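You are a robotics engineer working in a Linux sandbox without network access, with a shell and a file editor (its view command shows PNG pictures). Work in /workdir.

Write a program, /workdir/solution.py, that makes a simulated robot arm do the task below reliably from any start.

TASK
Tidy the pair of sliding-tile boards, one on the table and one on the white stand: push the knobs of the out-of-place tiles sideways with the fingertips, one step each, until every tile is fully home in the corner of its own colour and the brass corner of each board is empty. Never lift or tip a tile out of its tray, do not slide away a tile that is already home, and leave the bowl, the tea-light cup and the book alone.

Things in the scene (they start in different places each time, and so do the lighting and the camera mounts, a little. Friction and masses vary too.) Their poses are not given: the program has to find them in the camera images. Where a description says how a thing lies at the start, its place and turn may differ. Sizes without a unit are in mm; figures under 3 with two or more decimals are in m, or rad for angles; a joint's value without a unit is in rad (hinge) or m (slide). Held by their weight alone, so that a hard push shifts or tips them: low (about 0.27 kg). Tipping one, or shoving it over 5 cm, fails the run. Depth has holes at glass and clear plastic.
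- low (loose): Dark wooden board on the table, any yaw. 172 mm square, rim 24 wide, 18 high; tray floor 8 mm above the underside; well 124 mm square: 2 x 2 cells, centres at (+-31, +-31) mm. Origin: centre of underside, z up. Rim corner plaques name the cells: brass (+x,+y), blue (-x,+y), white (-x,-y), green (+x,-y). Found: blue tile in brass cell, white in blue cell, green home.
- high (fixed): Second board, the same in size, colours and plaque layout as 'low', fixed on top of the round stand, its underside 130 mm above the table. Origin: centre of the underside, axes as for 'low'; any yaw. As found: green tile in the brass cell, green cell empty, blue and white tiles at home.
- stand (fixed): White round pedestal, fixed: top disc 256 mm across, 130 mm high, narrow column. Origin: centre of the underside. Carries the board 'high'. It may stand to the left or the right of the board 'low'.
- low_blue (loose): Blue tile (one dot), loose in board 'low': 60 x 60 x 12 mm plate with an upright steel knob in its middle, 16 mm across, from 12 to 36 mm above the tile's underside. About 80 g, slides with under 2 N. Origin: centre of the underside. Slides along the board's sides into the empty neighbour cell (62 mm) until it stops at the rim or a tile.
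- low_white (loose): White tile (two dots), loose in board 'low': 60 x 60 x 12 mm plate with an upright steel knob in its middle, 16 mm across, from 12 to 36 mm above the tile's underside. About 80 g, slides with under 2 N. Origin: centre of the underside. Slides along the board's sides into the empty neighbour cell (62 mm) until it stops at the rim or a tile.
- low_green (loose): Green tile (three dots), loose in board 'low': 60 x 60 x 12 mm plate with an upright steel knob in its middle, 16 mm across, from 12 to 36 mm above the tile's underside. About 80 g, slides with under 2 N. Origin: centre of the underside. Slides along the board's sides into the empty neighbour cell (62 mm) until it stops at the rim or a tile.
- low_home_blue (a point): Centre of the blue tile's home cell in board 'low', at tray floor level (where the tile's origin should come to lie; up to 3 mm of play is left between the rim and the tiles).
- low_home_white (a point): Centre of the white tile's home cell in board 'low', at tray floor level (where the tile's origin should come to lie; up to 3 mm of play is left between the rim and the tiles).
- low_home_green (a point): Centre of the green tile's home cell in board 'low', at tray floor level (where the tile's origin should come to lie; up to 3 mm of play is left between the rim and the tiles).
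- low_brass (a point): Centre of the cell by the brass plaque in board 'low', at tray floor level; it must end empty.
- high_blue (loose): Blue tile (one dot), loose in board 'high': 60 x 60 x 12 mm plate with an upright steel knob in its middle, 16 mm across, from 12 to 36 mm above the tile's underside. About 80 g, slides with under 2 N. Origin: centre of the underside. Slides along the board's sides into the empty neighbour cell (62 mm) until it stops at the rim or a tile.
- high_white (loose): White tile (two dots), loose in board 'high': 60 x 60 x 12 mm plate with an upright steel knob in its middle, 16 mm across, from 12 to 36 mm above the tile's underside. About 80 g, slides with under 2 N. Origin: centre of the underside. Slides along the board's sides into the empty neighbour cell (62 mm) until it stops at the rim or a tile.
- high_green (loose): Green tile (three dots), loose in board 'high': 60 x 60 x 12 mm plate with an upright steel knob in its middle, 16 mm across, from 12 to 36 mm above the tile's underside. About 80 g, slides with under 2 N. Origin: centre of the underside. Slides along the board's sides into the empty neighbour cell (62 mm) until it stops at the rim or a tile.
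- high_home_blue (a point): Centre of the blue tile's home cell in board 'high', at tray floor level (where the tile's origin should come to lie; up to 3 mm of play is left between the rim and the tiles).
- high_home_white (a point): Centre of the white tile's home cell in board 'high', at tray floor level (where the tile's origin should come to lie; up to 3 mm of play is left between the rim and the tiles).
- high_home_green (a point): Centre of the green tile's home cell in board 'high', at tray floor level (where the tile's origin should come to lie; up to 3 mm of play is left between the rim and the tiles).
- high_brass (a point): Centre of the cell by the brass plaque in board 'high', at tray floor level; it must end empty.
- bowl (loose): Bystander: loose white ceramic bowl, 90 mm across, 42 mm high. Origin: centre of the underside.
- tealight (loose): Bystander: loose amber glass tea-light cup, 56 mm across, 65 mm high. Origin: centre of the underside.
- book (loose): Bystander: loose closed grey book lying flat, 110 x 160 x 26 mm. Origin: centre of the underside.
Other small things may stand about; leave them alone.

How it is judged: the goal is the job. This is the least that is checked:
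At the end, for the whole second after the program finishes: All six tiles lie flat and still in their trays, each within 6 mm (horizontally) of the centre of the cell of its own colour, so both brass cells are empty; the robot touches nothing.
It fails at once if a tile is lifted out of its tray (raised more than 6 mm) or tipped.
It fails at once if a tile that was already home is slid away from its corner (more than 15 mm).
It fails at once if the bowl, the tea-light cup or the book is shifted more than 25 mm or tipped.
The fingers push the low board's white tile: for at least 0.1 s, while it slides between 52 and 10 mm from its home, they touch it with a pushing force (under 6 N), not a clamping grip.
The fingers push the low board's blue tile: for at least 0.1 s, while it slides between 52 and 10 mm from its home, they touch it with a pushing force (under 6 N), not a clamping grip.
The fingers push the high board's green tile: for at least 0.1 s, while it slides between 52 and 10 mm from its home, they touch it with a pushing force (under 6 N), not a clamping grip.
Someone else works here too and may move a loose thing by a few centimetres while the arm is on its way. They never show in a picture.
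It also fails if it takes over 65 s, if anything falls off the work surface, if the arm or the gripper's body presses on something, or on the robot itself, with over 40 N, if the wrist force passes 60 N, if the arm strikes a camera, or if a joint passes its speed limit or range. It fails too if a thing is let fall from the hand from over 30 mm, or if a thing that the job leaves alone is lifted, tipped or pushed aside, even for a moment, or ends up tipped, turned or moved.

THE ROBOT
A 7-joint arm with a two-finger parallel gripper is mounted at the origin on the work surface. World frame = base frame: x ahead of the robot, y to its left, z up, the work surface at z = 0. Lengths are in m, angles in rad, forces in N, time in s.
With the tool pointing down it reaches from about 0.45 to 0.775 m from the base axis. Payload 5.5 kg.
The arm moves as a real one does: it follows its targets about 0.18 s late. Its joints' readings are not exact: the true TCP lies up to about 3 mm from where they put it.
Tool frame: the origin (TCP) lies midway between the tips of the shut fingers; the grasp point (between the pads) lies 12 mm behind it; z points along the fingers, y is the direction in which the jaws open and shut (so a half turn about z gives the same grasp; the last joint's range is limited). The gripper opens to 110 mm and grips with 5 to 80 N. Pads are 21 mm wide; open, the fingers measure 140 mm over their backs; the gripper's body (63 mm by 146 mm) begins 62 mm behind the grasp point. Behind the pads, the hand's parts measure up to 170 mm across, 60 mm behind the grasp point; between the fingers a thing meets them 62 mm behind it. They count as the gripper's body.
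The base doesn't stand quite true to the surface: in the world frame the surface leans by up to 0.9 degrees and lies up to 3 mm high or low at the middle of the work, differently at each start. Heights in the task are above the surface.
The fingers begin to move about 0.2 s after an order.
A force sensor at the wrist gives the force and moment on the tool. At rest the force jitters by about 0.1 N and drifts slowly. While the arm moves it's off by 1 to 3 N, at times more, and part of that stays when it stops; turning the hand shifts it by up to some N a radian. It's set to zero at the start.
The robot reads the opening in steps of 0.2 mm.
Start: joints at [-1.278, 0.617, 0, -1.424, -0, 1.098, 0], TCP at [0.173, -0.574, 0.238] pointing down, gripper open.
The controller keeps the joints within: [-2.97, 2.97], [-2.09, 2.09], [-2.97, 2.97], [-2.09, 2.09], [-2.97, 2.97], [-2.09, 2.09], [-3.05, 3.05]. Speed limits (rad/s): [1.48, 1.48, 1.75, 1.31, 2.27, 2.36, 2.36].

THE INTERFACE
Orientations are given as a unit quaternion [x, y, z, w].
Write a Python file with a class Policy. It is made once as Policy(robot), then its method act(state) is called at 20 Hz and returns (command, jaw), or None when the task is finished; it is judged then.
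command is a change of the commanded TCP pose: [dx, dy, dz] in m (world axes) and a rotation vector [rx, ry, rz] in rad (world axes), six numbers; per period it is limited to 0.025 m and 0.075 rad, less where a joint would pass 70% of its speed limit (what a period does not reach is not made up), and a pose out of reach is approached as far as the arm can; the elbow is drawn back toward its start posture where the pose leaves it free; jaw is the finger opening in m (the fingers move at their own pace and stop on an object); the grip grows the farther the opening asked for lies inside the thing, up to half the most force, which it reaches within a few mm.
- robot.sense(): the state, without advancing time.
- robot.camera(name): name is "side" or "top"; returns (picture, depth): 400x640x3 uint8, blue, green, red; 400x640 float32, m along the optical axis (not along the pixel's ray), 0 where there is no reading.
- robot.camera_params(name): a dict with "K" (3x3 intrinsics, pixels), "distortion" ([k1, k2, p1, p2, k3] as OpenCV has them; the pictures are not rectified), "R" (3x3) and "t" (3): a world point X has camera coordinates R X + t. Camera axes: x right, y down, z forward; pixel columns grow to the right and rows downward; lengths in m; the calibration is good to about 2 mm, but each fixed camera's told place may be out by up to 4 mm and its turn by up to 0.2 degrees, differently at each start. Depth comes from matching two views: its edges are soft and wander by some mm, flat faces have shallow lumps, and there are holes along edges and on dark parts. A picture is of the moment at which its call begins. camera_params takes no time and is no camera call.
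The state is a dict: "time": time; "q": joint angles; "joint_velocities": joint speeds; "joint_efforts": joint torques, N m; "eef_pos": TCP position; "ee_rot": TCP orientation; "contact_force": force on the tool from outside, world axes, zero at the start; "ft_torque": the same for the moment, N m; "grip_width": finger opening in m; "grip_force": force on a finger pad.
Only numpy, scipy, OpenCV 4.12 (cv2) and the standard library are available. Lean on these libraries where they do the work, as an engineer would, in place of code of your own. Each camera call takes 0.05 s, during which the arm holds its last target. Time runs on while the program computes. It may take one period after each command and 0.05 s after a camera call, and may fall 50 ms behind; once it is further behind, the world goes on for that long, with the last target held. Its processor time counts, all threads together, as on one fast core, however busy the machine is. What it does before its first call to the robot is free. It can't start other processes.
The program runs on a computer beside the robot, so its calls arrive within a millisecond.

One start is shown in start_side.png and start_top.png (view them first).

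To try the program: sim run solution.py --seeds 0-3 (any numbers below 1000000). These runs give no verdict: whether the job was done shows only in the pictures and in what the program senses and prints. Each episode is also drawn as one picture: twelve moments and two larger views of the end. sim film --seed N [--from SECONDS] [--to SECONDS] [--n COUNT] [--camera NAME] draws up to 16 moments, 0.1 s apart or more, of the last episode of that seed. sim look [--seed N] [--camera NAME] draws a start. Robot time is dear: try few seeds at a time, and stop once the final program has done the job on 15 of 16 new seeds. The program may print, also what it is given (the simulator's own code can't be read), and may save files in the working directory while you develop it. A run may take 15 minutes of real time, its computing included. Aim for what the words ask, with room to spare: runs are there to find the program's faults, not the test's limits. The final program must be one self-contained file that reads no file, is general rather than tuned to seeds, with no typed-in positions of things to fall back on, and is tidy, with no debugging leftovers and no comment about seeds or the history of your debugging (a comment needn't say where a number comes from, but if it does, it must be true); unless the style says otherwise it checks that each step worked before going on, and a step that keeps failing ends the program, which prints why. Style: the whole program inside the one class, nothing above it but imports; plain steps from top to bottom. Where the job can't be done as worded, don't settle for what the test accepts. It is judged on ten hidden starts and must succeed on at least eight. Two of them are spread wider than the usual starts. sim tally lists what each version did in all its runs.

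View /workdir/start_side.png

View /workdir/start_top.png

```bash
cd /workdir; ls -la; sim --help; sim run --help; nproc; python3 -c "import cv2,scipy,numpy;print(cv2.__version__,scipy.__version__,numpy.__version__)"
```

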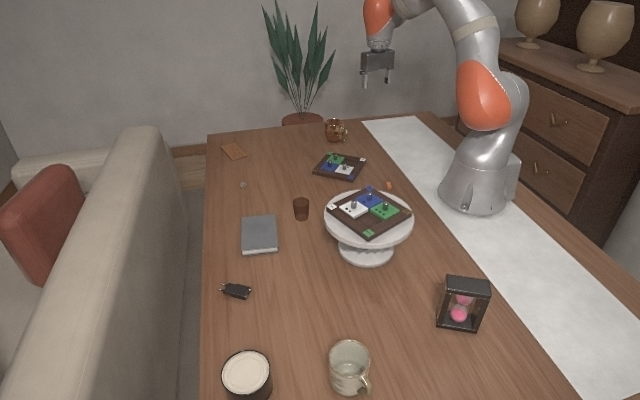

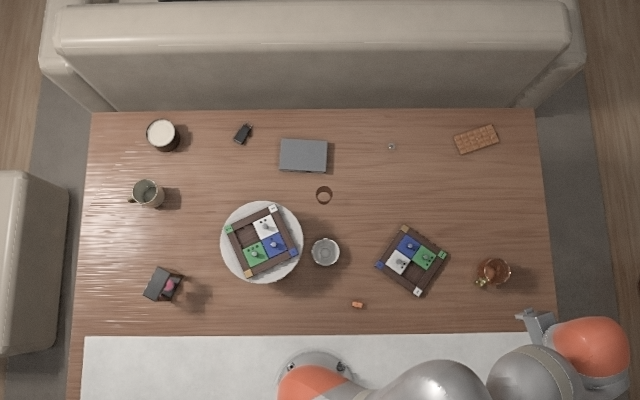

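```text
total 644
drwxr-xr-x  3 agent agent   4096 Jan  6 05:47 .
drwxr-xr-x 23 root  root    4096 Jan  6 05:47 ..
drwxr-xr-x  2 agent agent   4096 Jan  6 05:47 pics
-rw-r--r--  1 agent agent 328490 Jan  1  1970 start_side.png
-rw-r--r--  1 agent agent 314762 Jan  1  1970 start_top.png
usage: sim [-h] {run,look,film,tally} ...

positional arguments:
  {run,look,film,tally}

options:
  -h, --help            show this help message and exit
usage: sim run [-h] [--seeds SEEDS] [--film] program

positional arguments:
  program

options:
  -h, --help     show this help message and exit
  --seeds SEEDS
  --film
4
4.12.0 1.16.1 2.3.5
```

```bash
cd /workdir; mkdir -p data; cat > grab.py <<'E'
import numpy as np, pickle, time, os
class Policy:
    def __init__(s, robot):
        s.r=robot
    def act(s, st):
        d={'st':st}
        for n in ('top','side'):
            d[n]=[s.r.camera(n) for _ in range(3)]; d[n+'_p']=s.r.camera_params(n)
        f='data/g_%d.pkl'%(int(abs(d['top_p']['t'][0])*1e7))
        pickle.dump(d,open(f,'wb')); print(f, st, d['top_p'], d['side_p'])
        return None
E
time sim run grab.py --seeds 0-7; ls data pics; sim look --help
```

```text
seed 0: ran (1.6 s)
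  peaks (forces smoothed over 0.04 s; joint_speed as a share of its limit): {'wrist_N': 0.04, 'joint_speed': 0.0}
  printed:
    data/g_19297.pkl {'time': 0.0, 'q': array([-1.27801090e+00,  6.17294006e-01,  2.11362063e-05, -1.42439551e+00,
           -9.15341473e-08,  1.09827139e+00,  2.07478919e-05]), 'joint_velocities': array([-0.00233485, -0.00063101, -0.00128756,  0.00044256,  0.00078328,
            0.00374706,  0.00047769]), 'joint_efforts': array([-1.40729447e-01, -6.00457826e+01, -5.69800896e-01,  2.48547073e+01,
           -6.47772197e-01, -1.91861845e-02,  2.78795168e-02]), 'eef_pos': array([ 0.17319409, -0.57449808,  0.23751546]), 'ee_rot': array([ 5.96398621e-01,  8.02687996e-01, -4.81695957e-04,  6.58527421e-04]), 'contact_force': array([0., 0., 0.]), 'ft_torque': array([-0.00261081, -0.00168877, -0.00392707]), 'grip_force': 0.0, 'grip_width': 0.110432} {'K': array([[447.23503935,   0.        , 314.10855013],
           [  0.        , 447.23503935, 201.54414964],
           [  0.        ,   0.        ,   1.        ]]), 'distortion': array([-0.04434033,  0.        ,  0.        ,  0.        ,  0.        ]), 'R': array([[-0.01997585, -0.99974596, -0.01043927],
           [-0.9752038 ,  0.02178514, -0.22023385],
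           [ 0.22040532,  0.00578106, -0.97539124]]), 't': array([0.00192974, 0.60132058, 1.36850053])} {'K': array([[369.98362776,   0.        , 316.45190037],
           [  0.        , 369.98362776, 197.27087903],
           [  0.        ,   0.        ,   1.        ]]), 'distortion': array([-0.07066031,  0.        ,  0.        ,  0.        ,  0.        ]), 'R': array([[-0.98162851,  0.18992768,  0.01824657],
           [ 0.09170664,  0.5535055 , -0.8277811 ],
           [-0.16731812, -0.8109002 , -0.56075441]]), 't': array([0.58428776, 0.03947131, 1.29476472])}
seed 1: ran (1.6 s)
  peaks (forces smoothed over 0.04 s; joint_speed as a share of its limit): {'wrist_N': 0.04, 'joint_speed': 0.0}
  printed:
    data/g_252642.pkl {'time': 0.0, 'q': array([-1.27799765e+00,  6.17306261e-01,  2.53024435e-06, -1.42440871e+00,
            3.77397627e-06,  1.09830670e+00, -5.49264443e-06]), 'joint_velocities': array([-1.68192111e-03, -9.27041594e-05,  2.03780145e-03,  1.90451217e-03,
            1.33424848e-03,  2.20131125e-03,  7.19604631e-04]), 'joint_efforts': array([ 7.26089598e-01, -6.01923367e+01, -1.38894849e-01,  2.48053846e+01,
           -5.75717691e-01,  1.03509000e-02,  2.75049082e-02]), 'eef_pos': array([ 0.17318757, -0.57448161,  0.23750337]), 'ee_rot': array([ 5.96389574e-01,  8.02694748e-01, -4.66524265e-04,  6.31946259e-04]), 'contact_force': array([0., 0., 0.]), 'ft_torque': array([ 0.00387527, -0.00886645,  0.00262323]), 'grip_force': 0.0, 'grip_width': 0.110432} {'K': array([[447.23503935,   0.        , 314.10855013],
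           [  0.        , 447.23503935, 201.54414964],
           [  0.        ,   0.        ,   1.        ]]), 'distortion': array([-0.04434033,  0.        ,  0.        ,  0.        ,  0.        ]), 'R': array([[-3.57798821e-02, -9.99333661e-01, -7.21347345e-03],
           [-9.76082737e-01,  3.64943940e-02, -2.14314371e-01],
           [ 2.14434816e-01, -6.27196019e-04, -9.76738100e-01]]), 't': array([0.02526422, 0.60041122, 1.39455277])} {'K': array([[369.98362776,   0.        , 316.45190037],
           [  0.        , 369.98362776, 197.27087903],
           [  0.        ,   0.        ,   1.        ]]), 'distortion': array([-0.07066031,  0.        ,  0.        ,  0.        ,  0.        ]), 'R': array([[-0.97617222,  0.21688351, -0.00702448],
           [ 0.12688156,  0.54422266, -0.82929052],
           [-0.17603656, -0.81042164, -0.55877356]]), 't': array([0.57798053, 0.00908228, 1.31878263])}
seed 2: ran (1.6 s)
  peaks (forces smoothed over 0.04 s; joint_speed as a share of its limit): {'wrist_N': 0.05, 'joint_speed': 0.0}
  printed:
    data/g_377962.pkl {'time': 0.0, 'q': array([-1.27797969e+00,  6.17306730e-01,  1.10942896e-05, -1.42439660e+00,
           -1.08188485e-05,  1.09831734e+00,  3.38206197e-06]), 'joint_velocities': array([ 1.33416775e-03,  5.27518968e-04,  1.20695658e-03, -1.82023203e-03,
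            9.29597724e-04,  5.58325405e-04,  9.17506952e-05]), 'joint_efforts': array([-3.43917016e-01, -6.00010850e+01, -6.99171137e-01,  2.48727063e+01,
           -6.50134046e-01, -2.14881266e-02, -4.87063583e-03]), 'eef_pos': array([ 0.17319968, -0.57448062,  0.23750741]), 'ee_rot': array([ 5.96380468e-01,  8.02701513e-01, -4.70038636e-04,  6.29956330e-04]), 'contact_force': array([0., 0., 0.]), 'ft_torque': array([ 0.00097597,  0.00509172, -0.00277314]), 'grip_force': 0.0, 'grip_width': 0.110432} {'K': array([[447.23503935,   0.        , 314.10855013],
           [  0.        , 447.23503935, 201.54414964],
           [  0.        ,   0.        ,   1.        ]]), 'distortion': array([-0.04434033,  0.        ,  0.        ,  0.        ,  0.        ]), 'R': array([[-0.07806309, -0.99692135, -0.00734673],
           [-0.97112456,  0.07770537, -0.22556365],
           [ 0.2254401 , -0.01047361, -0.97420073]]), 't': array([0.03779622, 0.60267102, 1.38868131])} {'K': array([[369.98362776,   0.        , 316.45190037],
           [  0.        , 369.98362776, 197.27087903],
           [  0.        ,   0.        ,   1.        ]]), 'distortion': array([-0.07066031,  0.        ,  0.        ,  0.        ,  0.        ]), 'R': array([[-0.98437216,  0.17606033,  0.00376887],
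           [ 0.09871338,  0.56938752, -0.81612102],
           [-0.14583249, -0.80299478, -0.57786873]]), 't': array([0.6002595 , 0.03113745, 1.31491435])}
seed 3: ran (1.6 s)
  peaks (forces smoothed over 0.04 s; joint_speed as a share of its limit): {'wrist_N': 0.02, 'joint_speed': 0.0}
  printed:
    data/g_290852.pkl {'time': 0.0, 'q': array([-1.27799256e+00,  6.17304262e-01, -2.15431849e-06, -1.42439812e+00,
            2.17964400e-05,  1.09829973e+00,  7.45224674e-06]), 'joint_velocities': array([ 1.32504957e-04,  1.30771161e-03, -3.93197843e-04, -1.08920901e-03,
           -6.03270347e-05, -1.33876295e-03, -4.19398957e-05]), 'joint_efforts': array([-9.16796580e-01, -6.03040617e+01, -9.84434697e-01,  2.46943025e+01,
           -6.78413611e-01,  2.79286659e-02,  3.39635719e-02]), 'eef_pos': array([ 0.1731944 , -0.57448701,  0.23750836]), 'ee_rot': array([ 5.96397541e-01,  8.02688819e-01, -4.66998595e-04,  6.43780332e-04]), 'contact_force': array([0., 0., 0.]), 'ft_torque': array([-0.00257916, -0.0035855 , -0.00548286]), 'grip_force': 0.0, 'grip_width': 0.110432} {'K': array([[447.23503935,   0.        , 314.10855013],
           [  0.        , 447.23503935, 201.54414964],
           [  0.        ,   0.        ,   1.        ]]), 'distortion': array([-0.04434033,  0.        ,  0.        ,  0.        ,  0.        ]), 'R': array([[ 0.07807366, -0.9969406 ,  0.0037351 ],
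           [-0.97385472, -0.07706637, -0.21370015],
           [ 0.2133342 ,  0.01304691, -0.97689216]]), 't': array([-0.02908525,  0.58023648,  1.39287657])} {'K': array([[369.98362776,   0.        , 316.45190037],
           [  0.        , 369.98362776, 197.27087903],
           [  0.        ,   0.        ,   1.        ]]), 'distortion': array([-0.07066031,  0.        ,  0.        ,  0.        ,  0.        ]), 'R': array([[-0.98231495,  0.18712573, -0.0064266 ],
           [ 0.10630033,  0.52910976, -0.84186882],
           [-0.15413494, -0.82766347, -0.53964395]]), 't': array([0.57008979, 0.04582658, 1.29640761])}
seed 4: ran (1.6 s)
  peaks (forces smoothed over 0.04 s; joint_speed as a share of its limit): {'wrist_N': 0.03, 'joint_speed': 0.0}
  printed:
    data/g_359424.pkl {'time': 0.0, 'q': array([-1.27799452e+00,  6.17306831e-01,  7.19135300e-06, -1.42438728e+00,
            6.54854799e-06,  1.09829884e+00, -2.15665335e-05]), 'joint_velocities': array([-0.0005061 , -0.00109125, -0.00076399, -0.00023289,  0.00075559,
           -0.00109864,  0.00038101]), 'joint_efforts': array([ 5.54283037e-01, -6.03414109e+01, -2.68632197e-01,  2.47304720e+01,
           -6.17272541e-01,  5.01905733e-02, -1.20549869e-02]), 'eef_pos': array([ 0.17319603, -0.57449172,  0.23751069]), 'ee_rot': array([ 5.96380842e-01,  8.02701222e-01, -4.73017511e-04,  6.45013536e-04]), 'contact_force': array([0., 0., 0.]), 'ft_torque': array([ 0.01018395, -0.00731454,  0.0109364 ]), 'grip_force': 0.0, 'grip_width': 0.110432} {'K': array([[447.23503935,   0.        , 314.10855013],
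           [  0.        , 447.23503935, 201.54414964],
           [  0.        ,   0.        ,   1.        ]]), 'distortion': array([-0.04434033,  0.        ,  0.        ,  0.        ,  0.        ]), 'R': array([[ 0.07265894, -0.99733663,  0.0063496 ],
           [-0.97314466, -0.07228789, -0.21854959],
           [ 0.21842651,  0.00970051, -0.97580519]]), 't': array([-0.03594242,  0.60243083,  1.39925056])} {'K': array([[369.98362776,   0.        , 316.45190037],
           [  0.        , 369.98362776, 197.27087903],
           [  0.        ,   0.        ,   1.        ]]), 'distortion': array([-0.07066031,  0.        ,  0.        ,  0.        ,  0.        ]), 'R': array([[-0.97135543,  0.23724713,  0.0135067 ],
           [ 0.12217767,  0.54736391, -0.82792836],
           [-0.20381671, -0.80256249, -0.56067121]]), 't': array([0.55817685, 0.03467922, 1.32679837])}
seed 5: ran (1.6 s)
  peaks (forces smoothed over 0.04 s; joint_speed as a share of its limit): {'wrist_N': 0.04, 'joint_speed': 0.0}
  printed:
    data/g_435938.pkl {'time': 0.0, 'q': array([-1.27799162e+00,  6.17292667e-01,  3.85209652e-06, -1.42441850e+00,
            9.08405498e-06,  1.09828183e+00, -2.55160362e-05]), 'joint_velocities': array([-0.00079647, -0.00180023,  0.00057356,  0.00026943,  0.00079259,
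           -0.00149698, -0.00112681]), 'joint_efforts': array([-1.93583038e-01, -5.99276451e+01, -6.02636393e-01,  2.48772684e+01,
           -6.64999067e-01, -3.86447650e-02,  4.04355817e-02]), 'eef_pos': array([ 0.17319422, -0.57448395,  0.23750805]), 'ee_rot': array([ 5.96379649e-01,  8.02702109e-01, -4.72874175e-04,  6.45091072e-04]), 'contact_force': array([0., 0., 0.]), 'ft_torque': array([-0.00086066,  0.00230372,  0.00369288]), 'grip_force': 0.0, 'grip_width': 0.110432} {'K': array([[447.23503935,   0.        , 314.10855013],
           [  0.        , 447.23503935, 201.54414964],
           [  0.        ,   0.        ,   1.        ]]), 'distortion': array([-0.04434033,  0.        ,  0.        ,  0.        ,  0.        ]), 'R': array([[-0.08513316, -0.99624352, -0.01584901],
           [-0.97246469,  0.08654358, -0.21638538],
           [ 0.21694417, -0.00300897, -0.97617938]]), 't': array([0.04359382, 0.59116851, 1.38222472])} {'K': array([[369.98362776,   0.        , 316.45190037],
           [  0.        , 369.98362776, 197.27087903],
           [  0.        ,   0.        ,   1.        ]]), 'distortion': array([-0.07066031,  0.        ,  0.        ,  0.        ,  0.        ]), 'R': array([[-0.97821854,  0.20671681, -0.0188852 ],
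           [ 0.13108865,  0.54465711, -0.82835041],
           [-0.160948  , -0.81278336, -0.55989191]]), 't': array([0.57674691, 0.03088383, 1.30535201])}
seed 6: ran (1.6 s)
  peaks (forces smoothed over 0.04 s; joint_speed as a share of its limit): {'wrist_N': 0.03, 'joint_speed': 0.0}
  printed:
    data/g_254764.pkl {'time': 0.0, 'q': array([-1.27801217e+00,  6.17290575e-01,  3.28027259e-06, -1.42440383e+00,
           -1.52674672e-05,  1.09831520e+00, -2.45570548e-06]), 'joint_velocities': array([ 2.65316484e-04, -1.45259881e-03, -5.33233508e-04, -8.87431201e-06,
            6.21384660e-04, -6.53682369e-04,  2.52394220e-04]), 'joint_efforts': array([ 5.97969475e-01, -6.01006341e+01, -2.28470152e-01,  2.48190660e+01,
           -6.36926207e-01,  6.73280594e-03,  6.28916649e-03]), 'eef_pos': array([ 0.17317553, -0.57448709,  0.23751453]), 'ee_rot': array([ 5.96392903e-01,  8.02692269e-01, -4.76760099e-04,  6.31858912e-04]), 'contact_force': array([0., 0., 0.]), 'ft_torque': array([0.00448037, 0.00163045, 0.00207802]), 'grip_force': 0.0, 'grip_width': 0.110432} {'K': array([[447.23503935,   0.        , 314.10855013],
           [  0.        , 447.23503935, 201.54414964],
           [  0.        ,   0.        ,   1.        ]]), 'distortion': array([-0.04434033,  0.        ,  0.        ,  0.        ,  0.        ]), 'R': array([[ 0.02142466, -0.99976737,  0.00248752],
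           [-0.98021093, -0.0214952 , -0.19678537],
           [ 0.19679306,  0.00177777, -0.98044344]]), 't': array([-0.0254764 ,  0.60772754,  1.39245217])} {'K': array([[369.98362776,   0.        , 316.45190037],
           [  0.        , 369.98362776, 197.27087903],
           [  0.        ,   0.        ,   1.        ]]), 'distortion': array([-0.07066031,  0.        ,  0.        ,  0.        ,  0.        ]), 'R': array([[-0.97805579,  0.20587   ,  0.03200634],
           [ 0.08568066,  0.53747989, -0.83891251],
           [-0.18990968, -0.81776091, -0.5433244 ]]), 't': array([0.56444958, 0.06825631, 1.31203809])}
seed 7: ran (1.6 s)
  peaks (forces smoothed over 0.04 s; joint_speed as a share of its limit): {'wrist_N': 0.06, 'joint_speed': 0.0}
  printed:
    data/g_399901.pkl {'time': 0.0, 'q': array([-1.27800737e+00,  6.17307294e-01,  7.93465591e-07, -1.42442370e+00,
            6.67782101e-06,  1.09828646e+00, -3.04723071e-06]), 'joint_velocities': array([ 2.95393060e-04, -2.57810198e-05,  1.37499053e-03, -1.47509832e-03,
            7.84566841e-04,  5.85907525e-04, -9.13109515e-04]), 'joint_efforts': array([-5.64948433e-01, -6.00072389e+01, -8.55642283e-01,  2.49120633e+01,
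           -6.81336469e-01, -5.76283900e-02,  3.01673294e-02]), 'eef_pos': array([ 0.17318136, -0.57448206,  0.23749741]), 'ee_rot': array([ 5.96395554e-01,  8.02690303e-01, -4.67151961e-04,  6.34111111e-04]), 'contact_force': array([0., 0., 0.]), 'ft_torque': array([-0.00546907,  0.00366255,  0.00992209]), 'grip_force': 0.0, 'grip_width': 0.110432} {'K': array([[447.23503935,   0.        , 314.10855013],
           [  0.        , 447.23503935, 201.54414964],
           [  0.        ,   0.        ,   1.        ]]), 'distortion': array([-0.04434033,  0.        ,  0.        ,  0.        ,  0.        ]), 'R': array([[ 0.09005113, -0.99592793, -0.00428272],
           [-0.9674491 , -0.08645333, -0.23784041],
           [ 0.23650165,  0.02556111, -0.97129481]]), 't': array([-0.03999017,  0.59558094,  1.3675006 ])} {'K': array([[369.98362776,   0.        , 316.45190037],
           [  0.        , 369.98362776, 197.27087903],
           [  0.        ,   0.        ,   1.        ]]), 'distortion': array([-0.07066031,  0.        ,  0.        ,  0.        ,  0.        ]), 'R': array([[-0.97484016,  0.2211469 , -0.02794137],
           [ 0.15269047,  0.57117731, -0.80649991],
           [-0.16239547, -0.79047488, -0.5905736 ]]), 't': array([ 0.56445759, -0.01389155,  1.29736073])}
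8 run
data:
g_19297.pkl
g_252642.pkl
g_254764.pkl
g_290852.pkl
g_359424.pkl
g_377962.pkl
g_399901.pkl
g_435938.pkl

pics:
usage: sim look [-h] [--seed SEED] [--camera CAMERA]

options:
  -h, --help       show this help message and exit
  --seed SEED
  --camera CAMERA

real	0m16.250s
user	0m0.027s
sys	0m0.022s
```

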